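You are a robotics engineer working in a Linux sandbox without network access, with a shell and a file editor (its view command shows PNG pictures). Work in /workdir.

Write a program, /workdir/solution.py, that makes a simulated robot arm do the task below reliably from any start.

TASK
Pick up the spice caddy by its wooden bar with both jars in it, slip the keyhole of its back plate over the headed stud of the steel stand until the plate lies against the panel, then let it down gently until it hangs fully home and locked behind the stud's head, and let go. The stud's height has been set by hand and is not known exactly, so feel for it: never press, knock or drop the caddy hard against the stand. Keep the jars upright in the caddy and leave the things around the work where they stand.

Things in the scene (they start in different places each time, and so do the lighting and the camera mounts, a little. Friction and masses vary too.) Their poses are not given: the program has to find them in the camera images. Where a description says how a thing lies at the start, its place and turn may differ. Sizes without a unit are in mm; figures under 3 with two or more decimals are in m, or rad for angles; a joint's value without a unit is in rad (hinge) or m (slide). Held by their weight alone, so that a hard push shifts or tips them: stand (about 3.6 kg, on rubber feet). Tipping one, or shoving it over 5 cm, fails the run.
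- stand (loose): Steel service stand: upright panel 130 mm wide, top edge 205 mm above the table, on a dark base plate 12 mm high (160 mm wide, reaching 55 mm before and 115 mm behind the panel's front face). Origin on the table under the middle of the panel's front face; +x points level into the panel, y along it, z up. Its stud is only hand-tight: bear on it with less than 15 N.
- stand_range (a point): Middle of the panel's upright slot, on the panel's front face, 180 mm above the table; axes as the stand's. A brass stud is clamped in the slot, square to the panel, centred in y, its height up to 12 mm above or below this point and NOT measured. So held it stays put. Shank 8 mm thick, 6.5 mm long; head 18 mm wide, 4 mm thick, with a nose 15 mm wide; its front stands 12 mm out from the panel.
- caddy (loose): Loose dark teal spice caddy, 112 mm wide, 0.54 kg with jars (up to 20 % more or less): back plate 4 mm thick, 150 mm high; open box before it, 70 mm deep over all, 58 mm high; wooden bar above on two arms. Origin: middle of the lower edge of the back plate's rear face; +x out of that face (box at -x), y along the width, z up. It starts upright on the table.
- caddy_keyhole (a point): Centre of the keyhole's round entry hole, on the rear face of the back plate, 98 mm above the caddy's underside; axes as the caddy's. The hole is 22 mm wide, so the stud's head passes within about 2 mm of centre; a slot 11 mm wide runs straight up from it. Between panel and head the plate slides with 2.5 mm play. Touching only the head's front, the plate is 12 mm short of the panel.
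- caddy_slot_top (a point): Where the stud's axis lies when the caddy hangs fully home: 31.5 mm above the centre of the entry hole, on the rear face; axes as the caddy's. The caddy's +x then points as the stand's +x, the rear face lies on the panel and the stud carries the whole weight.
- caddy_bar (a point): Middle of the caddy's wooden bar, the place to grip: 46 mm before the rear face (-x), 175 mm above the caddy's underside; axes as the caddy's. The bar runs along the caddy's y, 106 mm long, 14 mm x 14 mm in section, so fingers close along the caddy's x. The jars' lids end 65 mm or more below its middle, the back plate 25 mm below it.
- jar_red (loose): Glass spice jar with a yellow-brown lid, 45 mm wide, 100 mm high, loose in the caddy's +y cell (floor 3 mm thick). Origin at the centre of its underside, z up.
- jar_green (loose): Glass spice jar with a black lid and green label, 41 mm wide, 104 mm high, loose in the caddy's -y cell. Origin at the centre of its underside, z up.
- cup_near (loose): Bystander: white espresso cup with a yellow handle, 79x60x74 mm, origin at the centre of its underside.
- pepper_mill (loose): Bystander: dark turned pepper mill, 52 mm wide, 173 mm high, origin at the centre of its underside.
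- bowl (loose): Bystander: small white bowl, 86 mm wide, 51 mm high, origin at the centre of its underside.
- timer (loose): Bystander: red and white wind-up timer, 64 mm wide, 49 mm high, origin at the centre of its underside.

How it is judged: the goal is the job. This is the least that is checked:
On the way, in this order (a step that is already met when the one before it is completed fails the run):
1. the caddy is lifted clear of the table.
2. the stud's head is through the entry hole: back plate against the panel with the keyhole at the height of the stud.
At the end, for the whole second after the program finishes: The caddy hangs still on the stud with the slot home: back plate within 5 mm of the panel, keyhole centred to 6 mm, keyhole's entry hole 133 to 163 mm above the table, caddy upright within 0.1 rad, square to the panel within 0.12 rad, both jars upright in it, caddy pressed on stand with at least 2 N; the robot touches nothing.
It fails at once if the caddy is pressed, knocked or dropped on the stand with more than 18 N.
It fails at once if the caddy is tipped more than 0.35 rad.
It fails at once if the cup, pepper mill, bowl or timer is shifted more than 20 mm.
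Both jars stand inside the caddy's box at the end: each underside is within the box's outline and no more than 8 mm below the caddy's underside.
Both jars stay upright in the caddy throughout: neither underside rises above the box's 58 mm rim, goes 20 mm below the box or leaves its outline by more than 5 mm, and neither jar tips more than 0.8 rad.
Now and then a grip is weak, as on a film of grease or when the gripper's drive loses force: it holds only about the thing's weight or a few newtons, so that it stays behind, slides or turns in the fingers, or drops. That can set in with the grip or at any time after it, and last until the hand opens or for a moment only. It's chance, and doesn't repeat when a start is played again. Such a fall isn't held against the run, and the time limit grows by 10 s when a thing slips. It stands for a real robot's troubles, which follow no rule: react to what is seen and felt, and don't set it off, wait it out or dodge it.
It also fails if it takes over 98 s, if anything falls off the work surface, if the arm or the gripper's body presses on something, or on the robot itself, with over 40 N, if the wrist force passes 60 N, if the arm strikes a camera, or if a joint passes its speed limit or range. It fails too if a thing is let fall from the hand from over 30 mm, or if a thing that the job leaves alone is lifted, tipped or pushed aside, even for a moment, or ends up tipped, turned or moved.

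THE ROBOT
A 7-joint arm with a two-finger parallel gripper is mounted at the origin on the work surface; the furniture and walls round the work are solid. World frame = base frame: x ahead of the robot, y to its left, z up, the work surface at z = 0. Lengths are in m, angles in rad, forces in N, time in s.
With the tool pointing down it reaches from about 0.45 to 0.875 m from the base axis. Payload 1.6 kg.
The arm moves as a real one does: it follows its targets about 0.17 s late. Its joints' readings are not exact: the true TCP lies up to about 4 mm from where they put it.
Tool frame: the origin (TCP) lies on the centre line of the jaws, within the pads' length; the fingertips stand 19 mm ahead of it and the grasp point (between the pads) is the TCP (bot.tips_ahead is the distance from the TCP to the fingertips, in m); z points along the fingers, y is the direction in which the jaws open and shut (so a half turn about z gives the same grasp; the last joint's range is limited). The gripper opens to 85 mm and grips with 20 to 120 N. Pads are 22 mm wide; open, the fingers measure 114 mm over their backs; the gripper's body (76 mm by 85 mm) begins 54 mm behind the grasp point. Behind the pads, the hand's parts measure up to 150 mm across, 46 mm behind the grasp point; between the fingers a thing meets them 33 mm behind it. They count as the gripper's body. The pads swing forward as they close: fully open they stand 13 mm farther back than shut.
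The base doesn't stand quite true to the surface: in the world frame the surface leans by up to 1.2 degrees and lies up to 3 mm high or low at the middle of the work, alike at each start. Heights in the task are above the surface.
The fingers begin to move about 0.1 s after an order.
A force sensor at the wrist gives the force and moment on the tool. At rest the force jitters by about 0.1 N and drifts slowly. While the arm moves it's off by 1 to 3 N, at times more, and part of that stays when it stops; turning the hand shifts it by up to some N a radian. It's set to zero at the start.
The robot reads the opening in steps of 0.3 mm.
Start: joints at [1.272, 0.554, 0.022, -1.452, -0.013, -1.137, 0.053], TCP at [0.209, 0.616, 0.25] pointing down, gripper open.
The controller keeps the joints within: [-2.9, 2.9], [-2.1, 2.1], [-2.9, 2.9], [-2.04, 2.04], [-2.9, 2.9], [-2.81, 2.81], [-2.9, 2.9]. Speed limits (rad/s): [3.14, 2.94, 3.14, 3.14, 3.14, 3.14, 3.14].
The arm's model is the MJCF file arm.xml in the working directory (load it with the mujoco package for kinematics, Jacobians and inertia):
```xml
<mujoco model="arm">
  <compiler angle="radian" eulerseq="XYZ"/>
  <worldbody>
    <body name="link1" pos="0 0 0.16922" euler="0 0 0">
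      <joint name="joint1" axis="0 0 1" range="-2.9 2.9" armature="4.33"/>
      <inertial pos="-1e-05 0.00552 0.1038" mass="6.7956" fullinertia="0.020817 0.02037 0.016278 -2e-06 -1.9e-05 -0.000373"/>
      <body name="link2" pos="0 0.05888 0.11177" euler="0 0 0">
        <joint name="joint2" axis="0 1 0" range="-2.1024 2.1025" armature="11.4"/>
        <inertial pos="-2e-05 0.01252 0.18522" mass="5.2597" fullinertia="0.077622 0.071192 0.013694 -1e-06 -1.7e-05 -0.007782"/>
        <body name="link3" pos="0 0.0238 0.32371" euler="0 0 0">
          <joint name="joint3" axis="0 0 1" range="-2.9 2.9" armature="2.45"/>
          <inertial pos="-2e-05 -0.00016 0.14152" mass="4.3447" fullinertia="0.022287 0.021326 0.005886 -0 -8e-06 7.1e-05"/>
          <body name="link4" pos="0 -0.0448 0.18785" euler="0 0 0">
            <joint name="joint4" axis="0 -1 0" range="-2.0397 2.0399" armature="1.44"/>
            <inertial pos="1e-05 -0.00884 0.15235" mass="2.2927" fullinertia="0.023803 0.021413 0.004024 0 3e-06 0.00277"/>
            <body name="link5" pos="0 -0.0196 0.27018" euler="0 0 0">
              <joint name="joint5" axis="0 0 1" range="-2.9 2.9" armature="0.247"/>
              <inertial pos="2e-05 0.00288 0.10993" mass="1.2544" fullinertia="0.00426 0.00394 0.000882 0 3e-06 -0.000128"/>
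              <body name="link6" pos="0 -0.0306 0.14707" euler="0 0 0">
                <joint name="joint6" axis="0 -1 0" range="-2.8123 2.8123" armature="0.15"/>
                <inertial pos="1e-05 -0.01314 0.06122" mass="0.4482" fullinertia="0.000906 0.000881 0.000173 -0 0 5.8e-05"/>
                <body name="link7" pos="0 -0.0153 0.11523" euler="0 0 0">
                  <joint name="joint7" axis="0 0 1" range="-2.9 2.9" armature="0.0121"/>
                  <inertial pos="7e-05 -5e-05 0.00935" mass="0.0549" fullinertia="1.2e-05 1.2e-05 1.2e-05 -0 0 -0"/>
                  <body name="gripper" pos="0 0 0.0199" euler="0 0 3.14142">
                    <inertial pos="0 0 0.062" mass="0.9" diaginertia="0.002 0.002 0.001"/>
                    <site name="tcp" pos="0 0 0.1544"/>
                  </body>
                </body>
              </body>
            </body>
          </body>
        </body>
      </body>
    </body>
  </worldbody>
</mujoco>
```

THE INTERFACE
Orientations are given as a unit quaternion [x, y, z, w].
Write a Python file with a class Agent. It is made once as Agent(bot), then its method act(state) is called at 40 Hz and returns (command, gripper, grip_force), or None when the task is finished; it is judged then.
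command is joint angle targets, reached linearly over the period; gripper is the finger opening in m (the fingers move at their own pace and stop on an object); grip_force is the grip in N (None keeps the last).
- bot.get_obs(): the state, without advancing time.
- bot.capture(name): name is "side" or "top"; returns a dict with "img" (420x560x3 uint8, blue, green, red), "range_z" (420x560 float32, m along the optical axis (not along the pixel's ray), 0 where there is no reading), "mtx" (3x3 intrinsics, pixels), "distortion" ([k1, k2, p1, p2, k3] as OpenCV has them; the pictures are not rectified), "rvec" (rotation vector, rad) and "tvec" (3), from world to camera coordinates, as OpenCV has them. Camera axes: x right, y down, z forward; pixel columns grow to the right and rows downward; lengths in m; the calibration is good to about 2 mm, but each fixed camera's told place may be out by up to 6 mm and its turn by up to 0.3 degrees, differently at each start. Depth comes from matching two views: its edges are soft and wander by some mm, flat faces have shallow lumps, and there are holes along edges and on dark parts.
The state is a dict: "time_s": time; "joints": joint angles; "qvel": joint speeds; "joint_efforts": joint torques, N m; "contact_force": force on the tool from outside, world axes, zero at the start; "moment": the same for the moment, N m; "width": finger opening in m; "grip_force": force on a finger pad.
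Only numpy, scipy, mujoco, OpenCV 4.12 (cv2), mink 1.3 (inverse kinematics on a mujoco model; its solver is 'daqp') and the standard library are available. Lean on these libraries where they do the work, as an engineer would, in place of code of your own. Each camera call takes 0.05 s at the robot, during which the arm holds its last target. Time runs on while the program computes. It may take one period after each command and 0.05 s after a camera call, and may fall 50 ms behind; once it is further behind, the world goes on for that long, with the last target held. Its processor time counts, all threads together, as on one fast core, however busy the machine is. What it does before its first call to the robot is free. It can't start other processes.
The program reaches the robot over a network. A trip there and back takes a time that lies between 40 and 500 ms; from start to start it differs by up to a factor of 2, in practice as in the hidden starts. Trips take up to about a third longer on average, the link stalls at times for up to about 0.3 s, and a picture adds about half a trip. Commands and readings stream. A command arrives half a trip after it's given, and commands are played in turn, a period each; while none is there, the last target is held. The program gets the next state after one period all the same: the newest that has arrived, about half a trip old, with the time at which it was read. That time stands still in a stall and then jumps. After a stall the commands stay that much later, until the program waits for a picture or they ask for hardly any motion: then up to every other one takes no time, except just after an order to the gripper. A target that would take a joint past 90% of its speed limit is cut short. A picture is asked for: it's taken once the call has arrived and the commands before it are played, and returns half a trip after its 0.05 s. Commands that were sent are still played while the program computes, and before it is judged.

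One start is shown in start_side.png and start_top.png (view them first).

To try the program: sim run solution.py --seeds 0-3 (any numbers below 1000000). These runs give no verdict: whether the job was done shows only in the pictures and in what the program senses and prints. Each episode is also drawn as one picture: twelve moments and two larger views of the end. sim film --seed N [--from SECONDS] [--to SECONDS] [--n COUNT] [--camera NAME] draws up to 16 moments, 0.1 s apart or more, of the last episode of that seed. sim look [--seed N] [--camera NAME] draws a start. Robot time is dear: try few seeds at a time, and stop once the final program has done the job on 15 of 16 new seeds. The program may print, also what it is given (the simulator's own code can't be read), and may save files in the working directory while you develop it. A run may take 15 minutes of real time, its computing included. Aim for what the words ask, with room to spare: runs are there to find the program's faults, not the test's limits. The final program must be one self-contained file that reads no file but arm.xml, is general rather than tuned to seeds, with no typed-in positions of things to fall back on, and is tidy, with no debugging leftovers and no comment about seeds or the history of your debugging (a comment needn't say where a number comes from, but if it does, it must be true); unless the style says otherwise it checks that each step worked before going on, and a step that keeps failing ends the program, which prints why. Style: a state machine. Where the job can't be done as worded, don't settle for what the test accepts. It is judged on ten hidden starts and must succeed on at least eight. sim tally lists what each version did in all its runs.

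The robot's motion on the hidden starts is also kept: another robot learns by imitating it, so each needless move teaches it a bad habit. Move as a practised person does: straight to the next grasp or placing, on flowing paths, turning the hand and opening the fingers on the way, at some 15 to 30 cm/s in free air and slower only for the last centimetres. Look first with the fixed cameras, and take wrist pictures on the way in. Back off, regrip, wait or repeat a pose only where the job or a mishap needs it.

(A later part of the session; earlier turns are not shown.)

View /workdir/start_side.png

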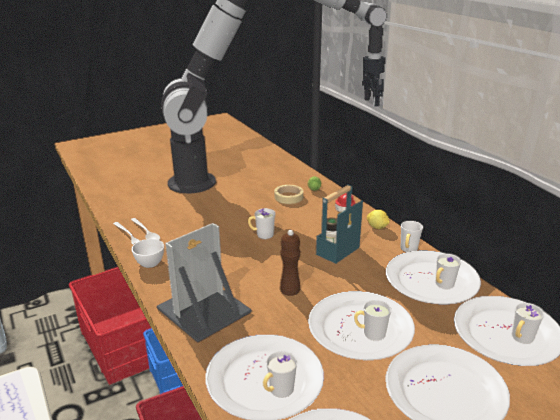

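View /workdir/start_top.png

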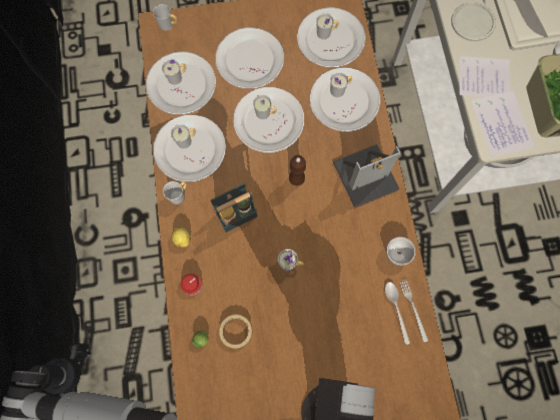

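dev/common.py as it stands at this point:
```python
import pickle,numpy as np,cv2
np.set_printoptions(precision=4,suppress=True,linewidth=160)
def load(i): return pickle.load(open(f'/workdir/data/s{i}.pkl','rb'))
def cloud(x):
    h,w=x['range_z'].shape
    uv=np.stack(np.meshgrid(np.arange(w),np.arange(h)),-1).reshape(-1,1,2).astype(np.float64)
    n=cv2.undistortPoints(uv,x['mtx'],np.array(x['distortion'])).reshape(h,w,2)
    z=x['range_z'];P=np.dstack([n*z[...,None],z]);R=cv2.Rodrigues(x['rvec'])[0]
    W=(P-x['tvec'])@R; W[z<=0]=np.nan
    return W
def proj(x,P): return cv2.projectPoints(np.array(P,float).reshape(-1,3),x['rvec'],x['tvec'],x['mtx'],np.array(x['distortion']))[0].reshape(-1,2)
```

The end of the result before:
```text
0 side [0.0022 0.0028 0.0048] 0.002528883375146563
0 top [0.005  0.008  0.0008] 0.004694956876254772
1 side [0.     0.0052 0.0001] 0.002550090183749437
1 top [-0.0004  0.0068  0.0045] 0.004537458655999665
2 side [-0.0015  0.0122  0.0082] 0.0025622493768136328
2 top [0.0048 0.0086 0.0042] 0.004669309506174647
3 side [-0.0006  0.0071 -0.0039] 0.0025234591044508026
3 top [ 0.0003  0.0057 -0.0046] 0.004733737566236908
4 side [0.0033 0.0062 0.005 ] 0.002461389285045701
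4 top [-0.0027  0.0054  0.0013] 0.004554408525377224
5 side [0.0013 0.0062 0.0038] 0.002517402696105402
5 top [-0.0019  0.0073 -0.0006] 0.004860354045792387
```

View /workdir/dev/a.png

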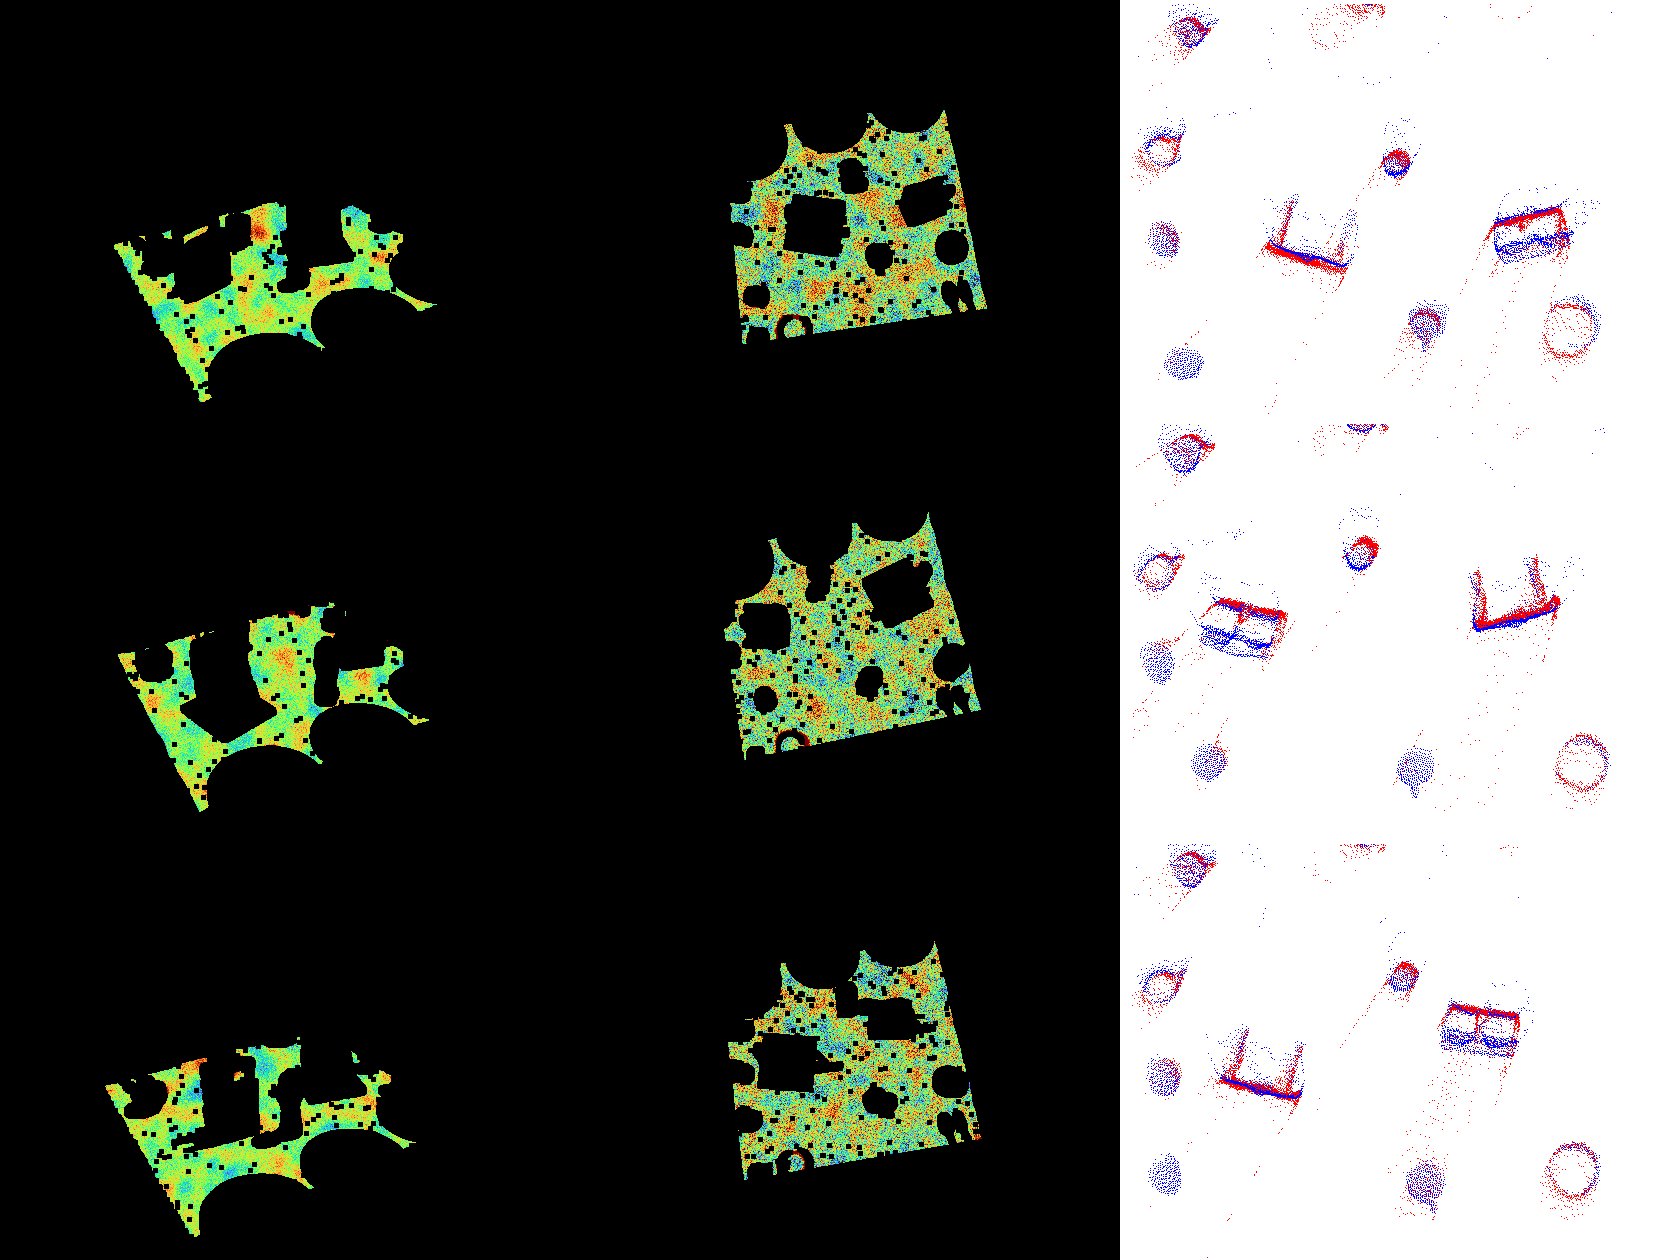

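```bash
cd /workdir; cat > dev/vision.py <<'E'
import cv2
import mujoco
import numpy as np
from scipy import ndimage
from scipy.spatial.transform import Rotation

MM = 1e-3
UP = np.array([0.0, 0.0, 1.0])


# ---------------------------------------------------------------- geometry

def boxes(*rows):
    """Rows of (x0, x1, y0, y1, z0, z1) in mm -> array [box, low/high, axis] in m."""
    return np.array(rows, float).reshape(-1, 3, 2).transpose(0, 2, 1) * MM


def make_stand(t=5, f=20, w=65, top=205, b0=0, b1=12, x0=-55, x1=115, bw=80):
    return boxes((x0, x1, -bw, bw, b0, b1),
              (0, t, -w, w, 12, top),
              (0, f, -w, -w+4, 12, top), (0, f, w-4, w, 12, top))
def make_caddy(w=56, top=150, d=70, h=58, a=5, at=183, r=6, z0=0,bz=175):
    return boxes((-4, 0, -w, w, z0, top),
              (-d, 0, -w, w, z0, h),
              (-46-a, -46+a, -w, -53, 58, at), (-46-a, -46+a, 53, w, 58, at),
              (-46-r, -46+r, -53, 53, bz-r, bz+r))
STAND=make_stand();CADDY=make_caddy()


def rot(vector):
    return cv2.Rodrigues(np.asarray(vector, float))[0]


def pose(R=np.eye(3), p=(0, 0, 0)):
    T = np.eye(4)
    T[:3, :3], T[:3, 3] = R, p
    return T


def inv(T):
    return pose(T[:3, :3].T, -T[:3, :3].T @ T[:3, 3])


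def apply(T, points):
    return points @ T[:3, :3].T + T[:3, 3]


def planar(x, y, yaw):
    return pose(rot(yaw * UP), (x, y, 0))


def nudge(six, centre):
    """Shift by six[:3] and turn by six[3:] about centre."""
    R = rot(six[3:])
    return pose(R, centre + six[:3] - R @ centre)


def ray_hits(model, origin, through):
    """Where rays first meet the boxes, as a share of the way to `through`; inf for a miss."""
    with np.errstate(divide="ignore", invalid="ignore"):
        t = (model[None] - origin) / (through - origin)[:, None, None, :]
    enter, leave = t.min(2).max(2), t.max(2).min(2)
    return np.where(enter <= leave, enter, np.inf).min(1)


def box_distance(model, points):
    """Distance from each point to the nearest box."""
    gap = np.maximum(model[:, 0] - points[:, None], points[:, None] - model[:, 1])
    return np.linalg.norm(np.maximum(gap, 0), axis=2).min(1)


# ---------------------------------------------------------------- pictures

class View:
    """One picture. Its points are in the world frame as the camera's told pose has it."""

    def __init__(self, shot):
        self.K = np.asarray(shot["mtx"], float)
        self.distortion = np.asarray(shot["distortion"], float)
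        self.T = pose(rot(shot["rvec"]), np.ravel(shot["tvec"]))
        self.centre = inv(self.T)[:3, 3]
        self.depth = shot["range_z"]
        self.bgr = shot["img"].astype(np.float32)
        # Hue counts for more than brightness, so that shading and shadows make weak edges.
        self.tint = cv2.transform(self.bgr, np.array([[-1, 0, 1], [-0.5, 1, -0.5], [0.1, 0.1, 0.1]]))

    def project(self, points):
        p = apply(self.T, points)
        x, y = p[:, 0] / p[:, 2], p[:, 1] / p[:, 2]
        k1, k2, p1, p2, k3 = self.distortion
        r2 = x * x + y * y
        radial = 1 + r2 * (k1 + r2 * (k2 + r2 * k3))
        bent = np.c_[x * radial + 2 * p1 * x * y + p2 * (r2 + 2 * x * x),
                     y * radial + 2 * p2 * x * y + p1 * (r2 + 2 * y * y)]
        return bent * self.K[[0, 1], [0, 1]] + self.K[:2, 2]

    def unproject(self, pixels, depth):
        rays = cv2.undistortPoints(pixels.reshape(-1, 1, 2).astype(float), self.K, self.distortion)
        return apply(inv(self.T), np.c_[rays[:, 0], np.ones(len(rays))] * np.reshape(depth, (-1, 1)))

    def cloud(self):
        """Points and colours of the pixels with a sound depth reading in the arm's reach."""
        kernel = np.ones((3, 3), np.uint8)
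        filled = np.where(self.depth > 0, self.depth, cv2.dilate(self.depth, kernel))
        spread = cv2.dilate(self.depth, kernel) - cv2.erode(filled, kernel)
        v, u = np.nonzero((self.depth > 0) & (self.depth < 2.0) & (spread < 0.05))
        points = self.unproject(np.c_[u, v], self.depth[v, u])
        reach = np.hypot(points[:, 0], points[:, 1])
        keep = (reach > 0.3) & (reach < 1.0) & (points[:, 2] > -0.04) & (points[:, 2] < 0.4)
        return points[keep], self.bgr[v[keep], u[keep]]

    def sample(self, image, pixels):
        pixels = pixels.astype(np.float32)
        return cv2.remap(image, pixels[..., 0], pixels[..., 1], cv2.INTER_CUBIC,
                         borderMode=cv2.BORDER_REPLICATE)

    def outline(self, model, T):
        """Points on the model's silhouette (model frame) and their outward normals in the picture."""
        eye = apply(inv(T), self.centre)
        points, along, outward = [], [], []
        for box in model:
            facing = np.array([eye < box[0], eye > box[1]])
            for k in range(3):
                i, j = (k + 1) % 3, (k + 2) % 3
                steps = np.arange(box[0, k] + 5 * MM, box[1, k] - 4 * MM, 4 * MM)
                for a, b in ((0, 0), (0, 1), (1, 0), (1, 1)):
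                    if facing[a, i] != facing[b, j] and len(steps):
                        p, out = np.zeros((2, len(steps), 3))
                        p[:, k], p[:, i], p[:, j] = steps, box[a, i], box[b, j]
                        out[:, i], out[:, j] = 2 * a - 1, 2 * b - 1
                        points.append(p)
                        outward.append(out)
                        along.append(np.tile(np.eye(3)[k], (len(steps), 1)))
        points, along, outward = map(np.vstack, (points, along, outward))
        side = np.cross(along, points - eye)
        side *= np.sign(np.sum(side * outward, 1, keepdims=True)) / np.linalg.norm(side, axis=1, keepdims=True)
        free = np.isinf(ray_hits(model, eye, points + 0.5 * MM * side))
        free &= np.isinf(ray_hits(model, eye, points + 6 * MM * side))
        points, along, side = points[free], along[free], side[free]
        pixels = self.project(apply(T, points))
        tangent = self.project(apply(T, points + MM * along)) - pixels
        normal = tangent[:, ::-1] * [1, -1] / np.linalg.norm(tangent, axis=1, keepdims=True)
        normal *= np.sign(np.sum(normal * (self.project(apply(T, points + MM * side)) - pixels), 1, keepdims=True))
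        return points, normal

    def match_edges(self, model, T, reach):
        """Pair unhidden silhouette points with the picture's edges within `reach` pixels."""
        points, normal = self.outline(model, T)
        world = apply(T, points)
        pixels = self.project(world)
        step = 0.25
        offsets = np.arange(-reach - 1, reach + 1.01, step)
        line = pixels[:, None] + offsets[:, None] * normal[:, None]
        tangent = (normal[:, ::-1] * [1, -1])[:, None]
        profile = sum(self.sample(self.tint, line + s * tangent) for s in (-0.8, 0, 0.8)) / 3
        slope = np.linalg.norm(ndimage.gaussian_filter1d(profile, 0.5 / step, axis=1, order=1,
                                                         mode="nearest"), axis=2) / step
        peak = np.zeros_like(slope, bool)
        peak[:, 1:-1] = (slope[:, 1:-1] > slope[:, :-2]) & (slope[:, 1:-1] >= slope[:, 2:])
        peak &= abs(offsets) <= reach
        best = np.argmax(peak * slope * np.exp(-0.5 * (offsets / (0.6 * reach)) ** 2), axis=1).clip(1, len(offsets) - 2)
        rows = np.arange(len(best))
        left, mid, right = (slope[rows, best + s] for s in (-1, 0, 1))
        offset = offsets[best] + step * 0.5 * (left - right) / np.minimum(left - 2 * mid + right, -1e-6)

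        near = cv2.erode(np.where(self.depth > 0, self.depth, 9).astype(np.float32), np.ones((5, 5), np.uint8))
        u, v = np.rint(pixels).astype(int).T
        inside = (u > 3) & (v > 3) & (u < near.shape[1] - 4) & (v < near.shape[0] - 4)
        unhidden = inside & (near[v * inside, u * inside] > apply(self.T, world)[:, 2] - 0.06)
        good = unhidden & peak[rows, best] & (mid > 4)
        found = pixels + offset[:, None] * normal
        return Edges(self, points[good], normal[good], found[good], np.minimum(mid[good] / 15, 1))


class Edges:
    """Silhouette points of a model and where one picture shows them."""

    def __init__(self, view, points, normal, pixels, weight):
        self.view, self.points, self.normal, self.pixels, self.weight = view, points, normal, pixels, weight

    def errors(self, T):
        return np.sum((self.view.project(apply(T, self.points)) - self.pixels) * self.normal, 1)


def fit_plane(points):
    """Frame of the surface that most of the points lie on, with z up."""
    A = np.c_[np.ones(len(points)), points[:, :2]]
    k = np.zeros(3)
    for band in (0.03, 0.012, 0.008, 0.008):
        on = abs(points[:, 2] - A @ k) < band
        k = np.linalg.lstsq(A[on], points[on, 2], rcond=None)[0]
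    return k, on


def plane_pose(k):
    return pose(rot([k[2], -k[1], 0]), (0, 0, k[0]))


def is_teal(bgr):
    b, g, r = bgr.T
    return (g - r > 0.17 * g + 2) & (b - r > 0.17 * b + 2) & (abs(b - g) < 0.3 * g + 3)


def is_grey(bgr):
    return np.ptp(bgr, axis=1) < 0.15 * bgr.max(1) + 4


def is_wood(bgr):
    return bgr[:, 2] - bgr[:, 0] > 0.25 * bgr[:, 2] + 5


def densest(points, radius):
    """The points around the most crowded spot of the plan view."""
    cell = 0.01
    index = np.floor((points[:, :2] + 1.0) / cell).astype(int)
    count = np.zeros((201, 201))
    np.add.at(count, tuple(index.T), 1)
    count = ndimage.gaussian_filter(count, 3)
    centre = (np.array(np.unravel_index(count.argmax(), count.shape)) + 0.5) * cell - 1.0
    for _ in range(3):
        near = np.linalg.norm(points[:, :2] - centre, axis=1) < radius
        centre = points[near, :2].mean(0)
    return points[near]


def wall_pose(points):
    """Middle and heading (x, y, yaw) of the upright sheet that most of the points lie on."""
    centre = points[:, :2].mean(0)
    on = np.ones(len(points), bool)
    best = 0
    for yaw in np.arange(0, np.pi, 0.05):
        across = (points[:, :2] - centre) @ [np.cos(yaw), np.sin(yaw)]
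        band = abs(across - np.median(across)) < 5 * MM
        if band.sum() > best:
            best, on = band.sum(), band
    for _ in range(3):
        centre = points[on, :2].mean(0)
        along, normal = np.linalg.svd(points[on, :2] - centre, full_matrices=False)[2]
        on = abs((points[:, :2] - centre) @ normal) < 8 * MM
    centre = centre + along * np.percentile((points[on, :2] - centre) @ along, [2, 98]).mean()
    return np.r_[centre, np.arctan2(normal[1], normal[0])]


def rough_pose(model, points, chosen, heights):
    """Place a model by its upright sheet; the rest of its points tell front from back."""
    sheet = points[chosen & (points[:, 2] > heights[0]) & (points[:, 2] < heights[1])]
    if len(sheet) < 60:
        return None
    guess = wall_pose(densest(sheet, 0.09))
    around = points[chosen & (np.linalg.norm(points[:, :2] - guess[:2], axis=1) < 0.14)][::3]
    options = [guess, guess + [0, 0, np.pi]]
    support = [np.sum(box_distance(model, apply(inv(planar(*o)), around)) < 8 * MM) for o in options]
    return options[int(np.argmax(support))]


def gauss_newton(residuals, x, steps=2):
    """Minimise residuals(x) -> (plain, robust); the robust ones get a Cauchy loss."""
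    for _ in range(steps):
        plain, robust = residuals(x)
        r = np.r_[plain, robust]
        J = np.array([(np.concatenate(residuals(x + 1e-6 * e)) - r) / 1e-6 for e in np.eye(len(x))]).T
        move = np.zeros(len(x))
        for _ in range(6):
            w = np.r_[np.ones(len(plain)), 1 / (1 + (r + J @ move)[len(plain):] ** 2)]
            information = J.T @ (J * w[:, None])
            move = -np.linalg.solve(information, J.T @ (w * r))
        x = x + move
    return x, information
E
cat > dev/t1.py <<'E'
from common import *
import vision as V,time
from vision import *
def fitview(v,model,tab,p):
    for reach in (5,3,2,1.5,1.5):
        e=v.match_edges(model,tab@planar(*p[:3])@pose(p=(0,0,p[3])),reach)
        p,_=gauss_newton(lambda x:(x[3:]/.002,e.errors(tab@planar(*x[:3])@pose(p=(0,0,x[3])))*e.weight/(.2*reach)),p,1)
    return p,e
def draw(v,e,T,S=6):
    px=v.project(apply(T,e.points));c=np.rint((px.min(0)+px.max(0))/2).astype(int);r=64 if v.centre[2]<1.2 else 42;S=480/(2*r)
    im=cv2.getRectSubPix(v.bgr,(2*r,2*r),tuple(c-.5)).clip(0,255).astype(np.uint8);im=cv2.resize(im,(480,480),interpolation=cv2.INTER_CUBIC)
    er=e.errors(T)
    for p,n,d,w in zip(px,e.normal,er,e.weight):
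        a=(p-c+r+.5)*S-.5;b=a-n*d*S*5
        cv2.line(im,tuple(np.rint(a).astype(int)),tuple(np.rint(b).astype(int)),(0,255,0) if w>.7 else (255,0,255),1)
    return im
if __name__=='__main__':
  rows=[];fits=[]
  for i in range(6):
    d=load(i);row=[]
    for c in('side','top'):
        t=time.time();v=View(d[c+'0']);P,col=v.cloud();k,on=fit_plane(P[is_wood(col)][::5]);tab=plane_pose(k);Q=apply(inv(tab),P)
        for name,model,ch,h in(('stand',STAND,is_grey(col),(.13,.22)),('caddy',CADDY,is_teal(col),(.065,.15))):
            g=rough_pose(model,Q,ch,h)
            if g is None: print(i,c,name,None);row.append(np.zeros((480,480,3),np.uint8));continue
            if np.cos(g[2])<0: print('flip');g[2]+=np.pi
            p,e=fitview(v,model,tab,np.r_[g,0]);T=tab@planar(*p[:3])@pose(p=(0,0,p[3]))
            print(i,c,name,g,p,len(e.points),np.median(abs(e.errors(T))).round(2),round(time.time()-t,2))
            row.append(draw(v,e,T))
    rows.append(np.hstack(row))
  cv2.imwrite('dev/a.png',np.vstack(rows[:3]));cv2.imwrite('dev/b.png',np.vstack(rows[3:]))
E
OMP_NUM_THREADS=1 python dev/t1.py
```

View /workdir/dev/a.png

```text
0 side stand [ 0.5508  0.1493 -0.2999] [ 0.5469  0.1485 -0.3216  0.0008] 219 0.15 0.2
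0 side caddy [ 0.616  -0.1958  0.2577] [ 0.6148 -0.1944  0.2276 -0.0006] 285 0.13 0.29
0 top stand [0.5574 0.1404 6.0139] [ 0.5573  0.1418  5.9879 -0.0067] 189 0.13 0.17
0 top caddy [ 0.6227 -0.1974  0.2233] [ 0.6234 -0.1991  0.2363  0.0025] 197 0.19 0.26
1 side stand [ 0.6491 -0.1822  0.223 ] [ 0.6377 -0.1831  0.2608 -0.0038] 235 0.11 0.16
1 side caddy [0.6624 0.2347 6.0643] [0.6653 0.235  6.0316 0.0009] 274 0.12 0.26
1 top stand [ 0.6436 -0.1788  0.2554] [ 0.645  -0.1808  0.2729 -0.0094] 229 0.13 0.16
1 top caddy [ 0.6583  0.2431 -0.2833] [ 0.6616  0.2421 -0.2594 -0.0025] 193 0.14 0.24
2 side stand [ 0.5683  0.2196 -0.2143] [ 0.562   0.2221 -0.2352 -0.0016] 243 0.2 0.15
2 side caddy [ 0.689  -0.1318  6.1427] [ 0.6886 -0.1303  6.0939 -0.0002] 261 0.12 0.24
2 top stand [0.5687 0.2181 6.01  ] [ 0.5689  0.2192  6.0358 -0.0085] 214 0.13 0.16
2 top caddy [ 0.6873 -0.1301 -0.158 ] [ 0.6912 -0.1312 -0.1629 -0.0002] 152 0.15 0.24
3 side stand [ 0.6331 -0.2017  0.0518] [ 0.6241 -0.2022  0.0461 -0.0024] 251 0.11 0.16
3 side caddy [ 0.6286  0.2099 -0.1645] [ 0.6287  0.212  -0.2252 -0.0018] 289 0.19 0.26
3 top stand [ 0.6285 -0.2101  0.0167] [ 0.6287 -0.2147  0.0529 -0.0097] 225 0.13 0.16
3 top caddy [ 0.625   0.1995 -0.2042] [ 0.6284  0.2034 -0.2182 -0.0001] 178 0.13 0.24
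4 side stand [0.5425 0.1741 6.048 ] [ 0.5348  0.1748  6.0282 -0.0019] 255 0.12 0.16
4 side caddy None
4 top stand [ 0.5371  0.174  -0.2015] [ 0.5378  0.1766 -0.2586 -0.0094] 198 0.11 0.16
4 top caddy [ 0.5123 -0.1378 -0.1092] [ 0.5148 -0.1398 -0.1143  0.0002] 182 0.11 0.24
5 side stand [ 0.4798 -0.2369 -0.1389] [ 0.4723 -0.2368 -0.1295 -0.    ] 269 0.14 0.16
5 side caddy [ 0.6444  0.1979 -0.3375] [ 0.6479  0.1979 -0.3313  0.0015] 289 0.19 0.25
5 top stand [ 0.4825 -0.2365  6.127 ] [ 0.4814 -0.2383  6.1529 -0.0097] 222 0.1 0.16
5 top caddy [0.6522 0.199  5.9307] [ 0.6546  0.1977  5.9502 -0.0018] 187 0.13 0.24
```

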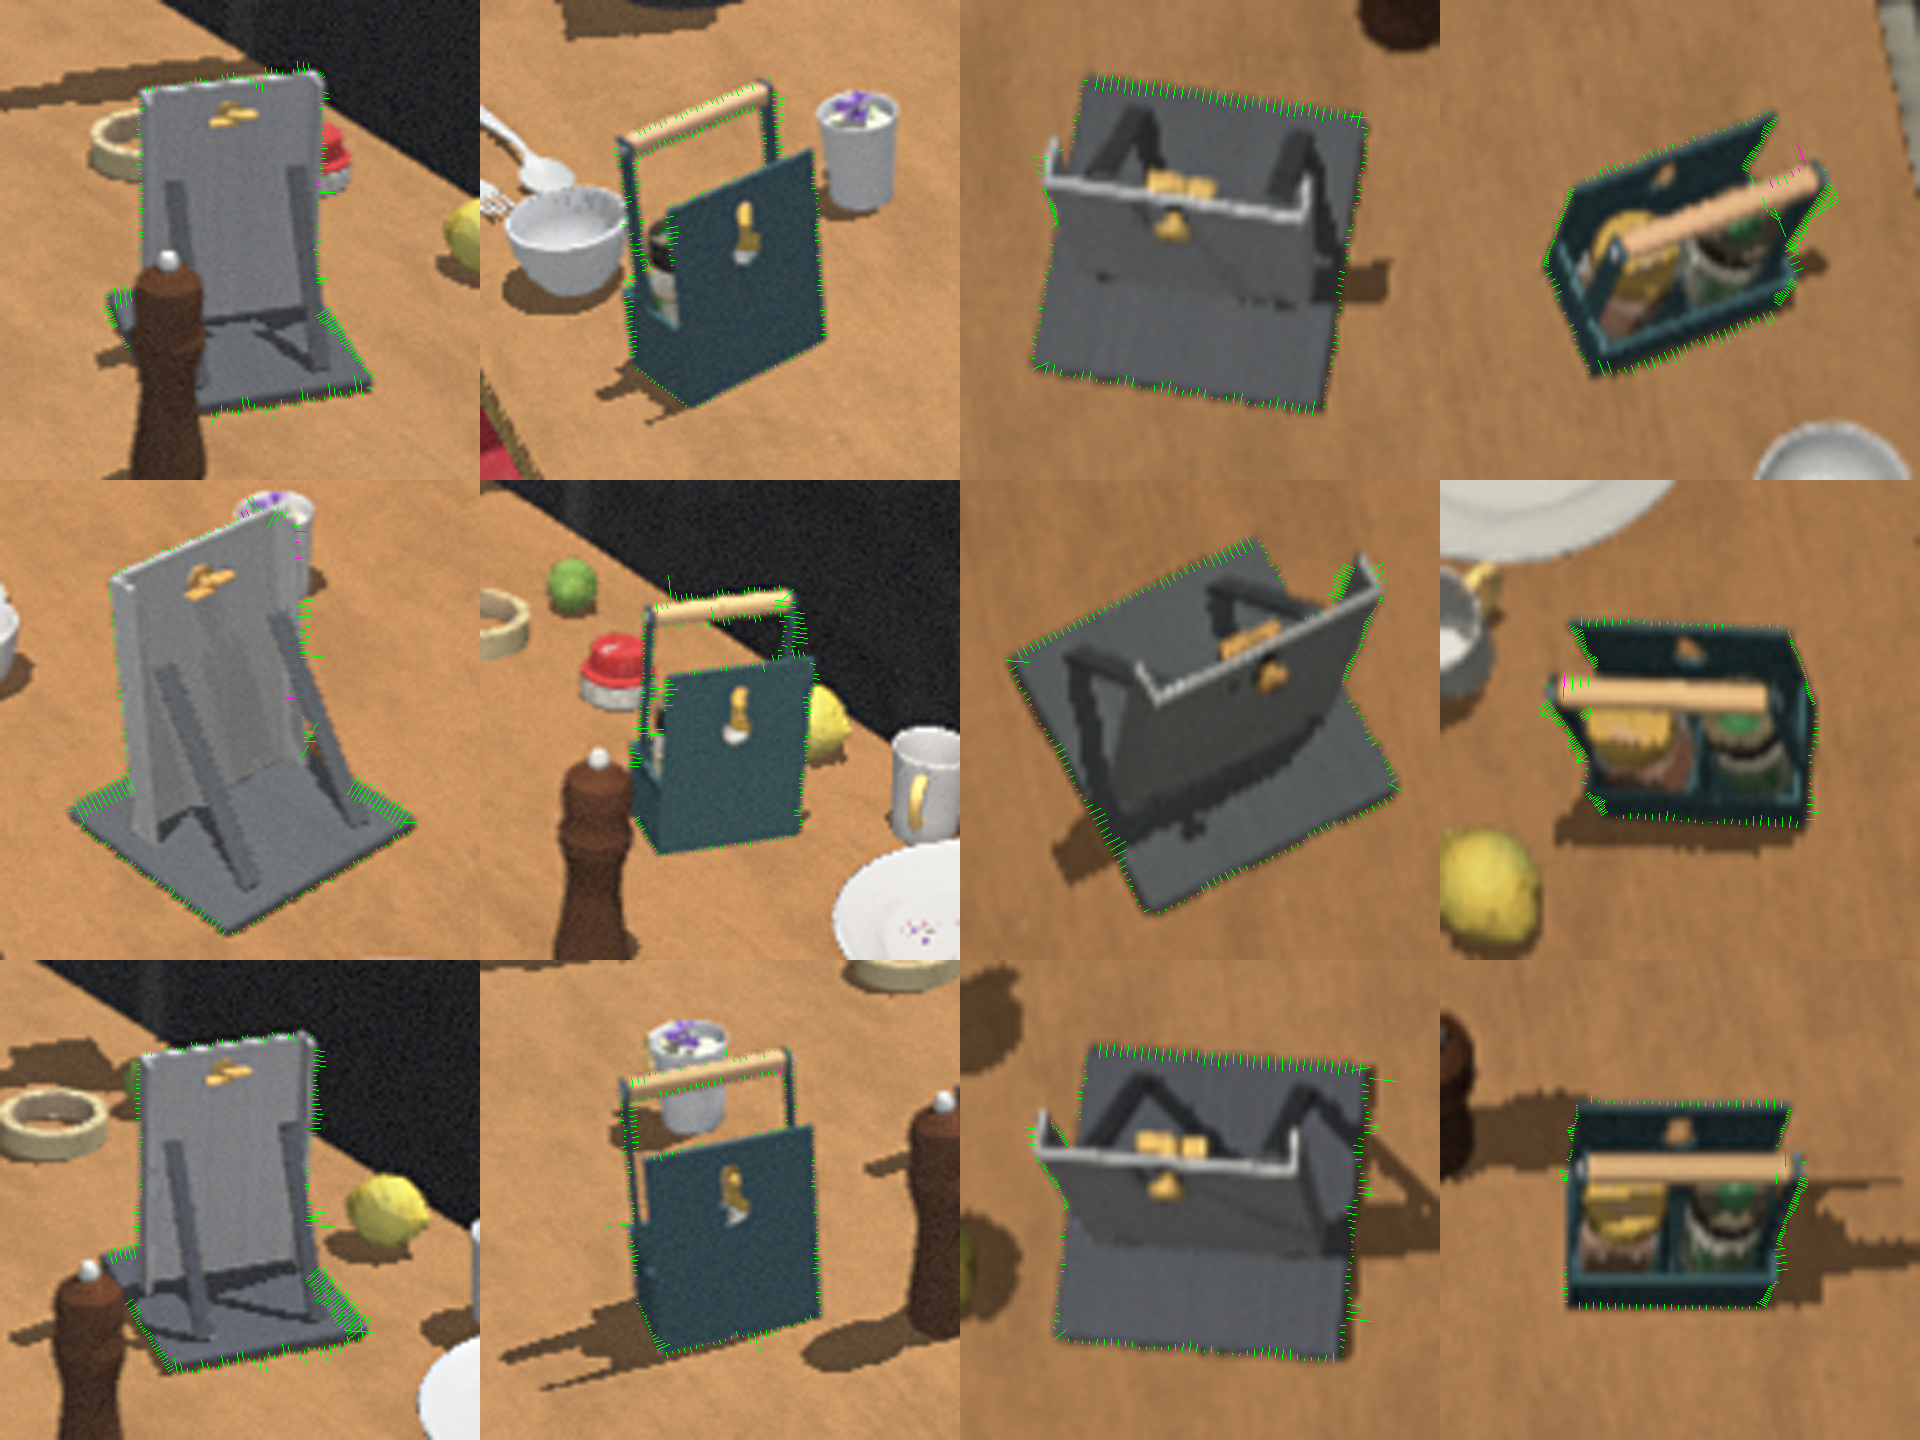

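```bash
cd /workdir; cat > dev/t2.py <<'E'
from common import *
from vision import *
from t1 import fitview,draw
from scipy.optimize import least_squares
from scipy.sparse import lil_matrix
import inspect
data={'stand':[],'caddy':[]}
for i in range(6):
    d=load(i);g={}
    for c in('top','side'):
        v=View(d[c+'0']);P,col=v.cloud();k,on=fit_plane(P[is_wood(col)][::5]);tab=plane_pose(k);Q=apply(inv(tab),P)
        for name,model,ch,h in(('stand',STAND,is_grey(col),(.13,.22)),('caddy',CADDY,is_teal(col),(.065,.15))):
            r=rough_pose(model,Q,ch,h); g[name]=g[name] if r is None else r
            p,e=fitview(v,model,tab,np.r_[g[name],0]);data[name].append([v,tab,p,c])
for name,mk,free in(('stand',make_stand,['t','f','w','top','b0','b1']),('caddy',make_caddy,['top','d','h','a','at','r','bz'])):
    dv={k:p.default for k,p in inspect.signature(mk).parameters.items()};x0=np.array([dv[k] for k in free],float);D=data[name];n=len(free)
    x=np.r_[x0,0,0,np.ravel([np.r_[d[2],0,0] for d in D])]
    def TT(d,p): return d[1]@planar(*p[:3])@pose(rot([p[4],p[5],0]),p=(0,0,p[3]))
    for it in range(3):
        model=mk(**dict(zip(free,x[:n])));E=[]
        for j,d in enumerate(D):
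            e=d[0].match_edges(model,TT(d,x[n+2+6*j:]),1.5)
            onb=((abs(e.points[:,None,None]-model[None])<1e-9).any(2).sum(2)>=2)&((e.points[:,None]>model[:,0]-1e-9)&(e.points[:,None]<model[:,1]+1e-9)).all(2)
            b=onb.argmax(1);E.append((e,b,(e.points-model[b,0])/(model[b,1]-model[b,0])))
        def res(x):
            m=mk(**dict(zip(free,x[:n])));r=[(x[:n]-x0)/5]
            for j,(d,(e,b,f)) in enumerate(zip(D,E)):
                p=x[n+2+6*j:][:6];e.points=m[b,0]+f*(m[b,1]-m[b,0])
                r+=[p[3:]/[.003,.003,.003],(e.errors(TT(d,p))+x[n+(d[3]=='top')])*e.weight/.25]
            return np.concatenate(r)
        x,_=gauss_newton(lambda x:(np.zeros(0),res(x)),x,1)
        print(name,dict(zip(free,x[:n].round(2).tolist())),x[n:n+2])
    print(x[n+2:].reshape(-1,6))
    ims=[draw(d[0],e[0],TT(d,x[n+2+6*j:])) for j,(d,e) in enumerate(zip(D,E))]
    cv2.imwrite(f'dev/{name}.png',np.vstack([np.hstack(ims[k:k+4]) for k in (0,4,8)]))
    if name=='stand':
        out=[]
        for j,d in enumerate(D):
            yy,zz=np.meshgrid(np.linspace(-.04,.04,320),np.linspace(.215,.145,280))
            px=d[0].project(apply(TT(d,x[n+2+6*j:]),np.c_[np.full(yy.size,.006 if d[3]=='side' else -.012),yy.ravel(),zz.ravel()]))
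            im=d[0].sample(d[0].bgr,px.reshape(280,320,2)).clip(0,255).astype(np.uint8);im[140,::4]=255;im[::4,160]=255;out.append(im)
        cv2.imwrite('dev/nut.png',np.vstack([np.hstack(out[1::2]),np.hstack(out[::2])]))
E
OMP_NUM_THREADS=1 python dev/t2.py
```

View /workdir/dev/nut.png

View /workdir/dev/stand.png

```text
stand {'t': 3.35, 'f': 20.38, 'w': 65.27, 'top': 192.25, 'b0': -16.24, 'b1': -7.91} [0.4581 0.0721]
stand {'t': 2.84, 'f': 19.5, 'w': 65.02, 'top': 190.56, 'b0': -16.98, 'b1': -9.91} [0.5687 0.1563]
stand {'t': 2.86, 'f': 19.55, 'w': 65.05, 'top': 191.19, 'b0': -16.15, 'b1': -9.19} [0.5371 0.1494]
[[ 0.5597  0.1421  5.9898  0.0024 -0.0036  0.0128]
 [ 0.5237  0.1633 -0.2976  0.0011 -0.0013  0.0006]
 [ 0.6468 -0.182   0.2698  0.0033 -0.0028  0.0048]
 [ 0.6186 -0.1756  0.2616 -0.0023  0.003   0.0032]
 [ 0.5717  0.2202  6.0372 -0.001  -0.0017  0.0064]
 [ 0.5353  0.2406 -0.2446 -0.0037 -0.0029  0.0032]
 [ 0.6309 -0.2163  0.0503  0.0009 -0.0007  0.0053]
 [ 0.6046 -0.1952  0.0475 -0.0006 -0.0008  0.0064]
 [ 0.5398  0.1773 -0.2566  0.0003 -0.0012  0.0097]
 [ 0.5095  0.1914  6.0273 -0.003   0.0004  0.0048]
 [ 0.4833 -0.2405  6.1514 -0.0012  0.0007  0.0057]
 [ 0.4475 -0.2297 -0.1291  0.0003 -0.0009  0.0005]]
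caddy {'top': 152.0, 'd': 69.67, 'h': 62.33, 'a': 7.01, 'at': 185.76, 'r': 6.18, 'bz': 176.31} [-0.2153 -0.1617]
caddy {'top': 152.03, 'd': 69.72, 'h': 62.48, 'a': 7.17, 'at': 185.41, 'r': 6.22, 'bz': 176.27} [-0.2371 -0.1541]
caddy {'top': 152.04, 'd': 69.72, 'h': 62.32, 'a': 7.2, 'at': 185.44, 'r': 6.22, 'bz': 176.27} [-0.239  -0.1549]
[[ 0.6223 -0.1987  0.2297  0.0031 -0.0007  0.007 ]
 [ 0.6156 -0.1946  0.224  -0.001   0.0007  0.003 ]
 [ 0.6608  0.2417 -0.255  -0.0008  0.0011 -0.0017]
 [ 0.6674  0.2335  6.025   0.0016  0.0051  0.009 ]
 [ 0.6883 -0.1295 -0.1671  0.0101 -0.0001 -0.0084]
 [ 0.6892 -0.1302  6.1059 -0.0008 -0.0012  0.0027]
 [ 0.6266  0.2026 -0.2161  0.0051 -0.0018 -0.0007]
 [ 0.6305  0.211  -0.2241 -0.002  -0.0002 -0.0014]
 [ 0.5142 -0.1392 -0.117   0.0004  0.0004  0.0043]
 [ 0.5193 -0.145  -0.1157 -0.0008 -0.0014  0.0014]
 [ 0.6537  0.1973  5.956   0.0003  0.0011 -0.0028]
 [ 0.6512  0.1963 -0.3239  0.0017  0.0004 -0.01  ]]
```

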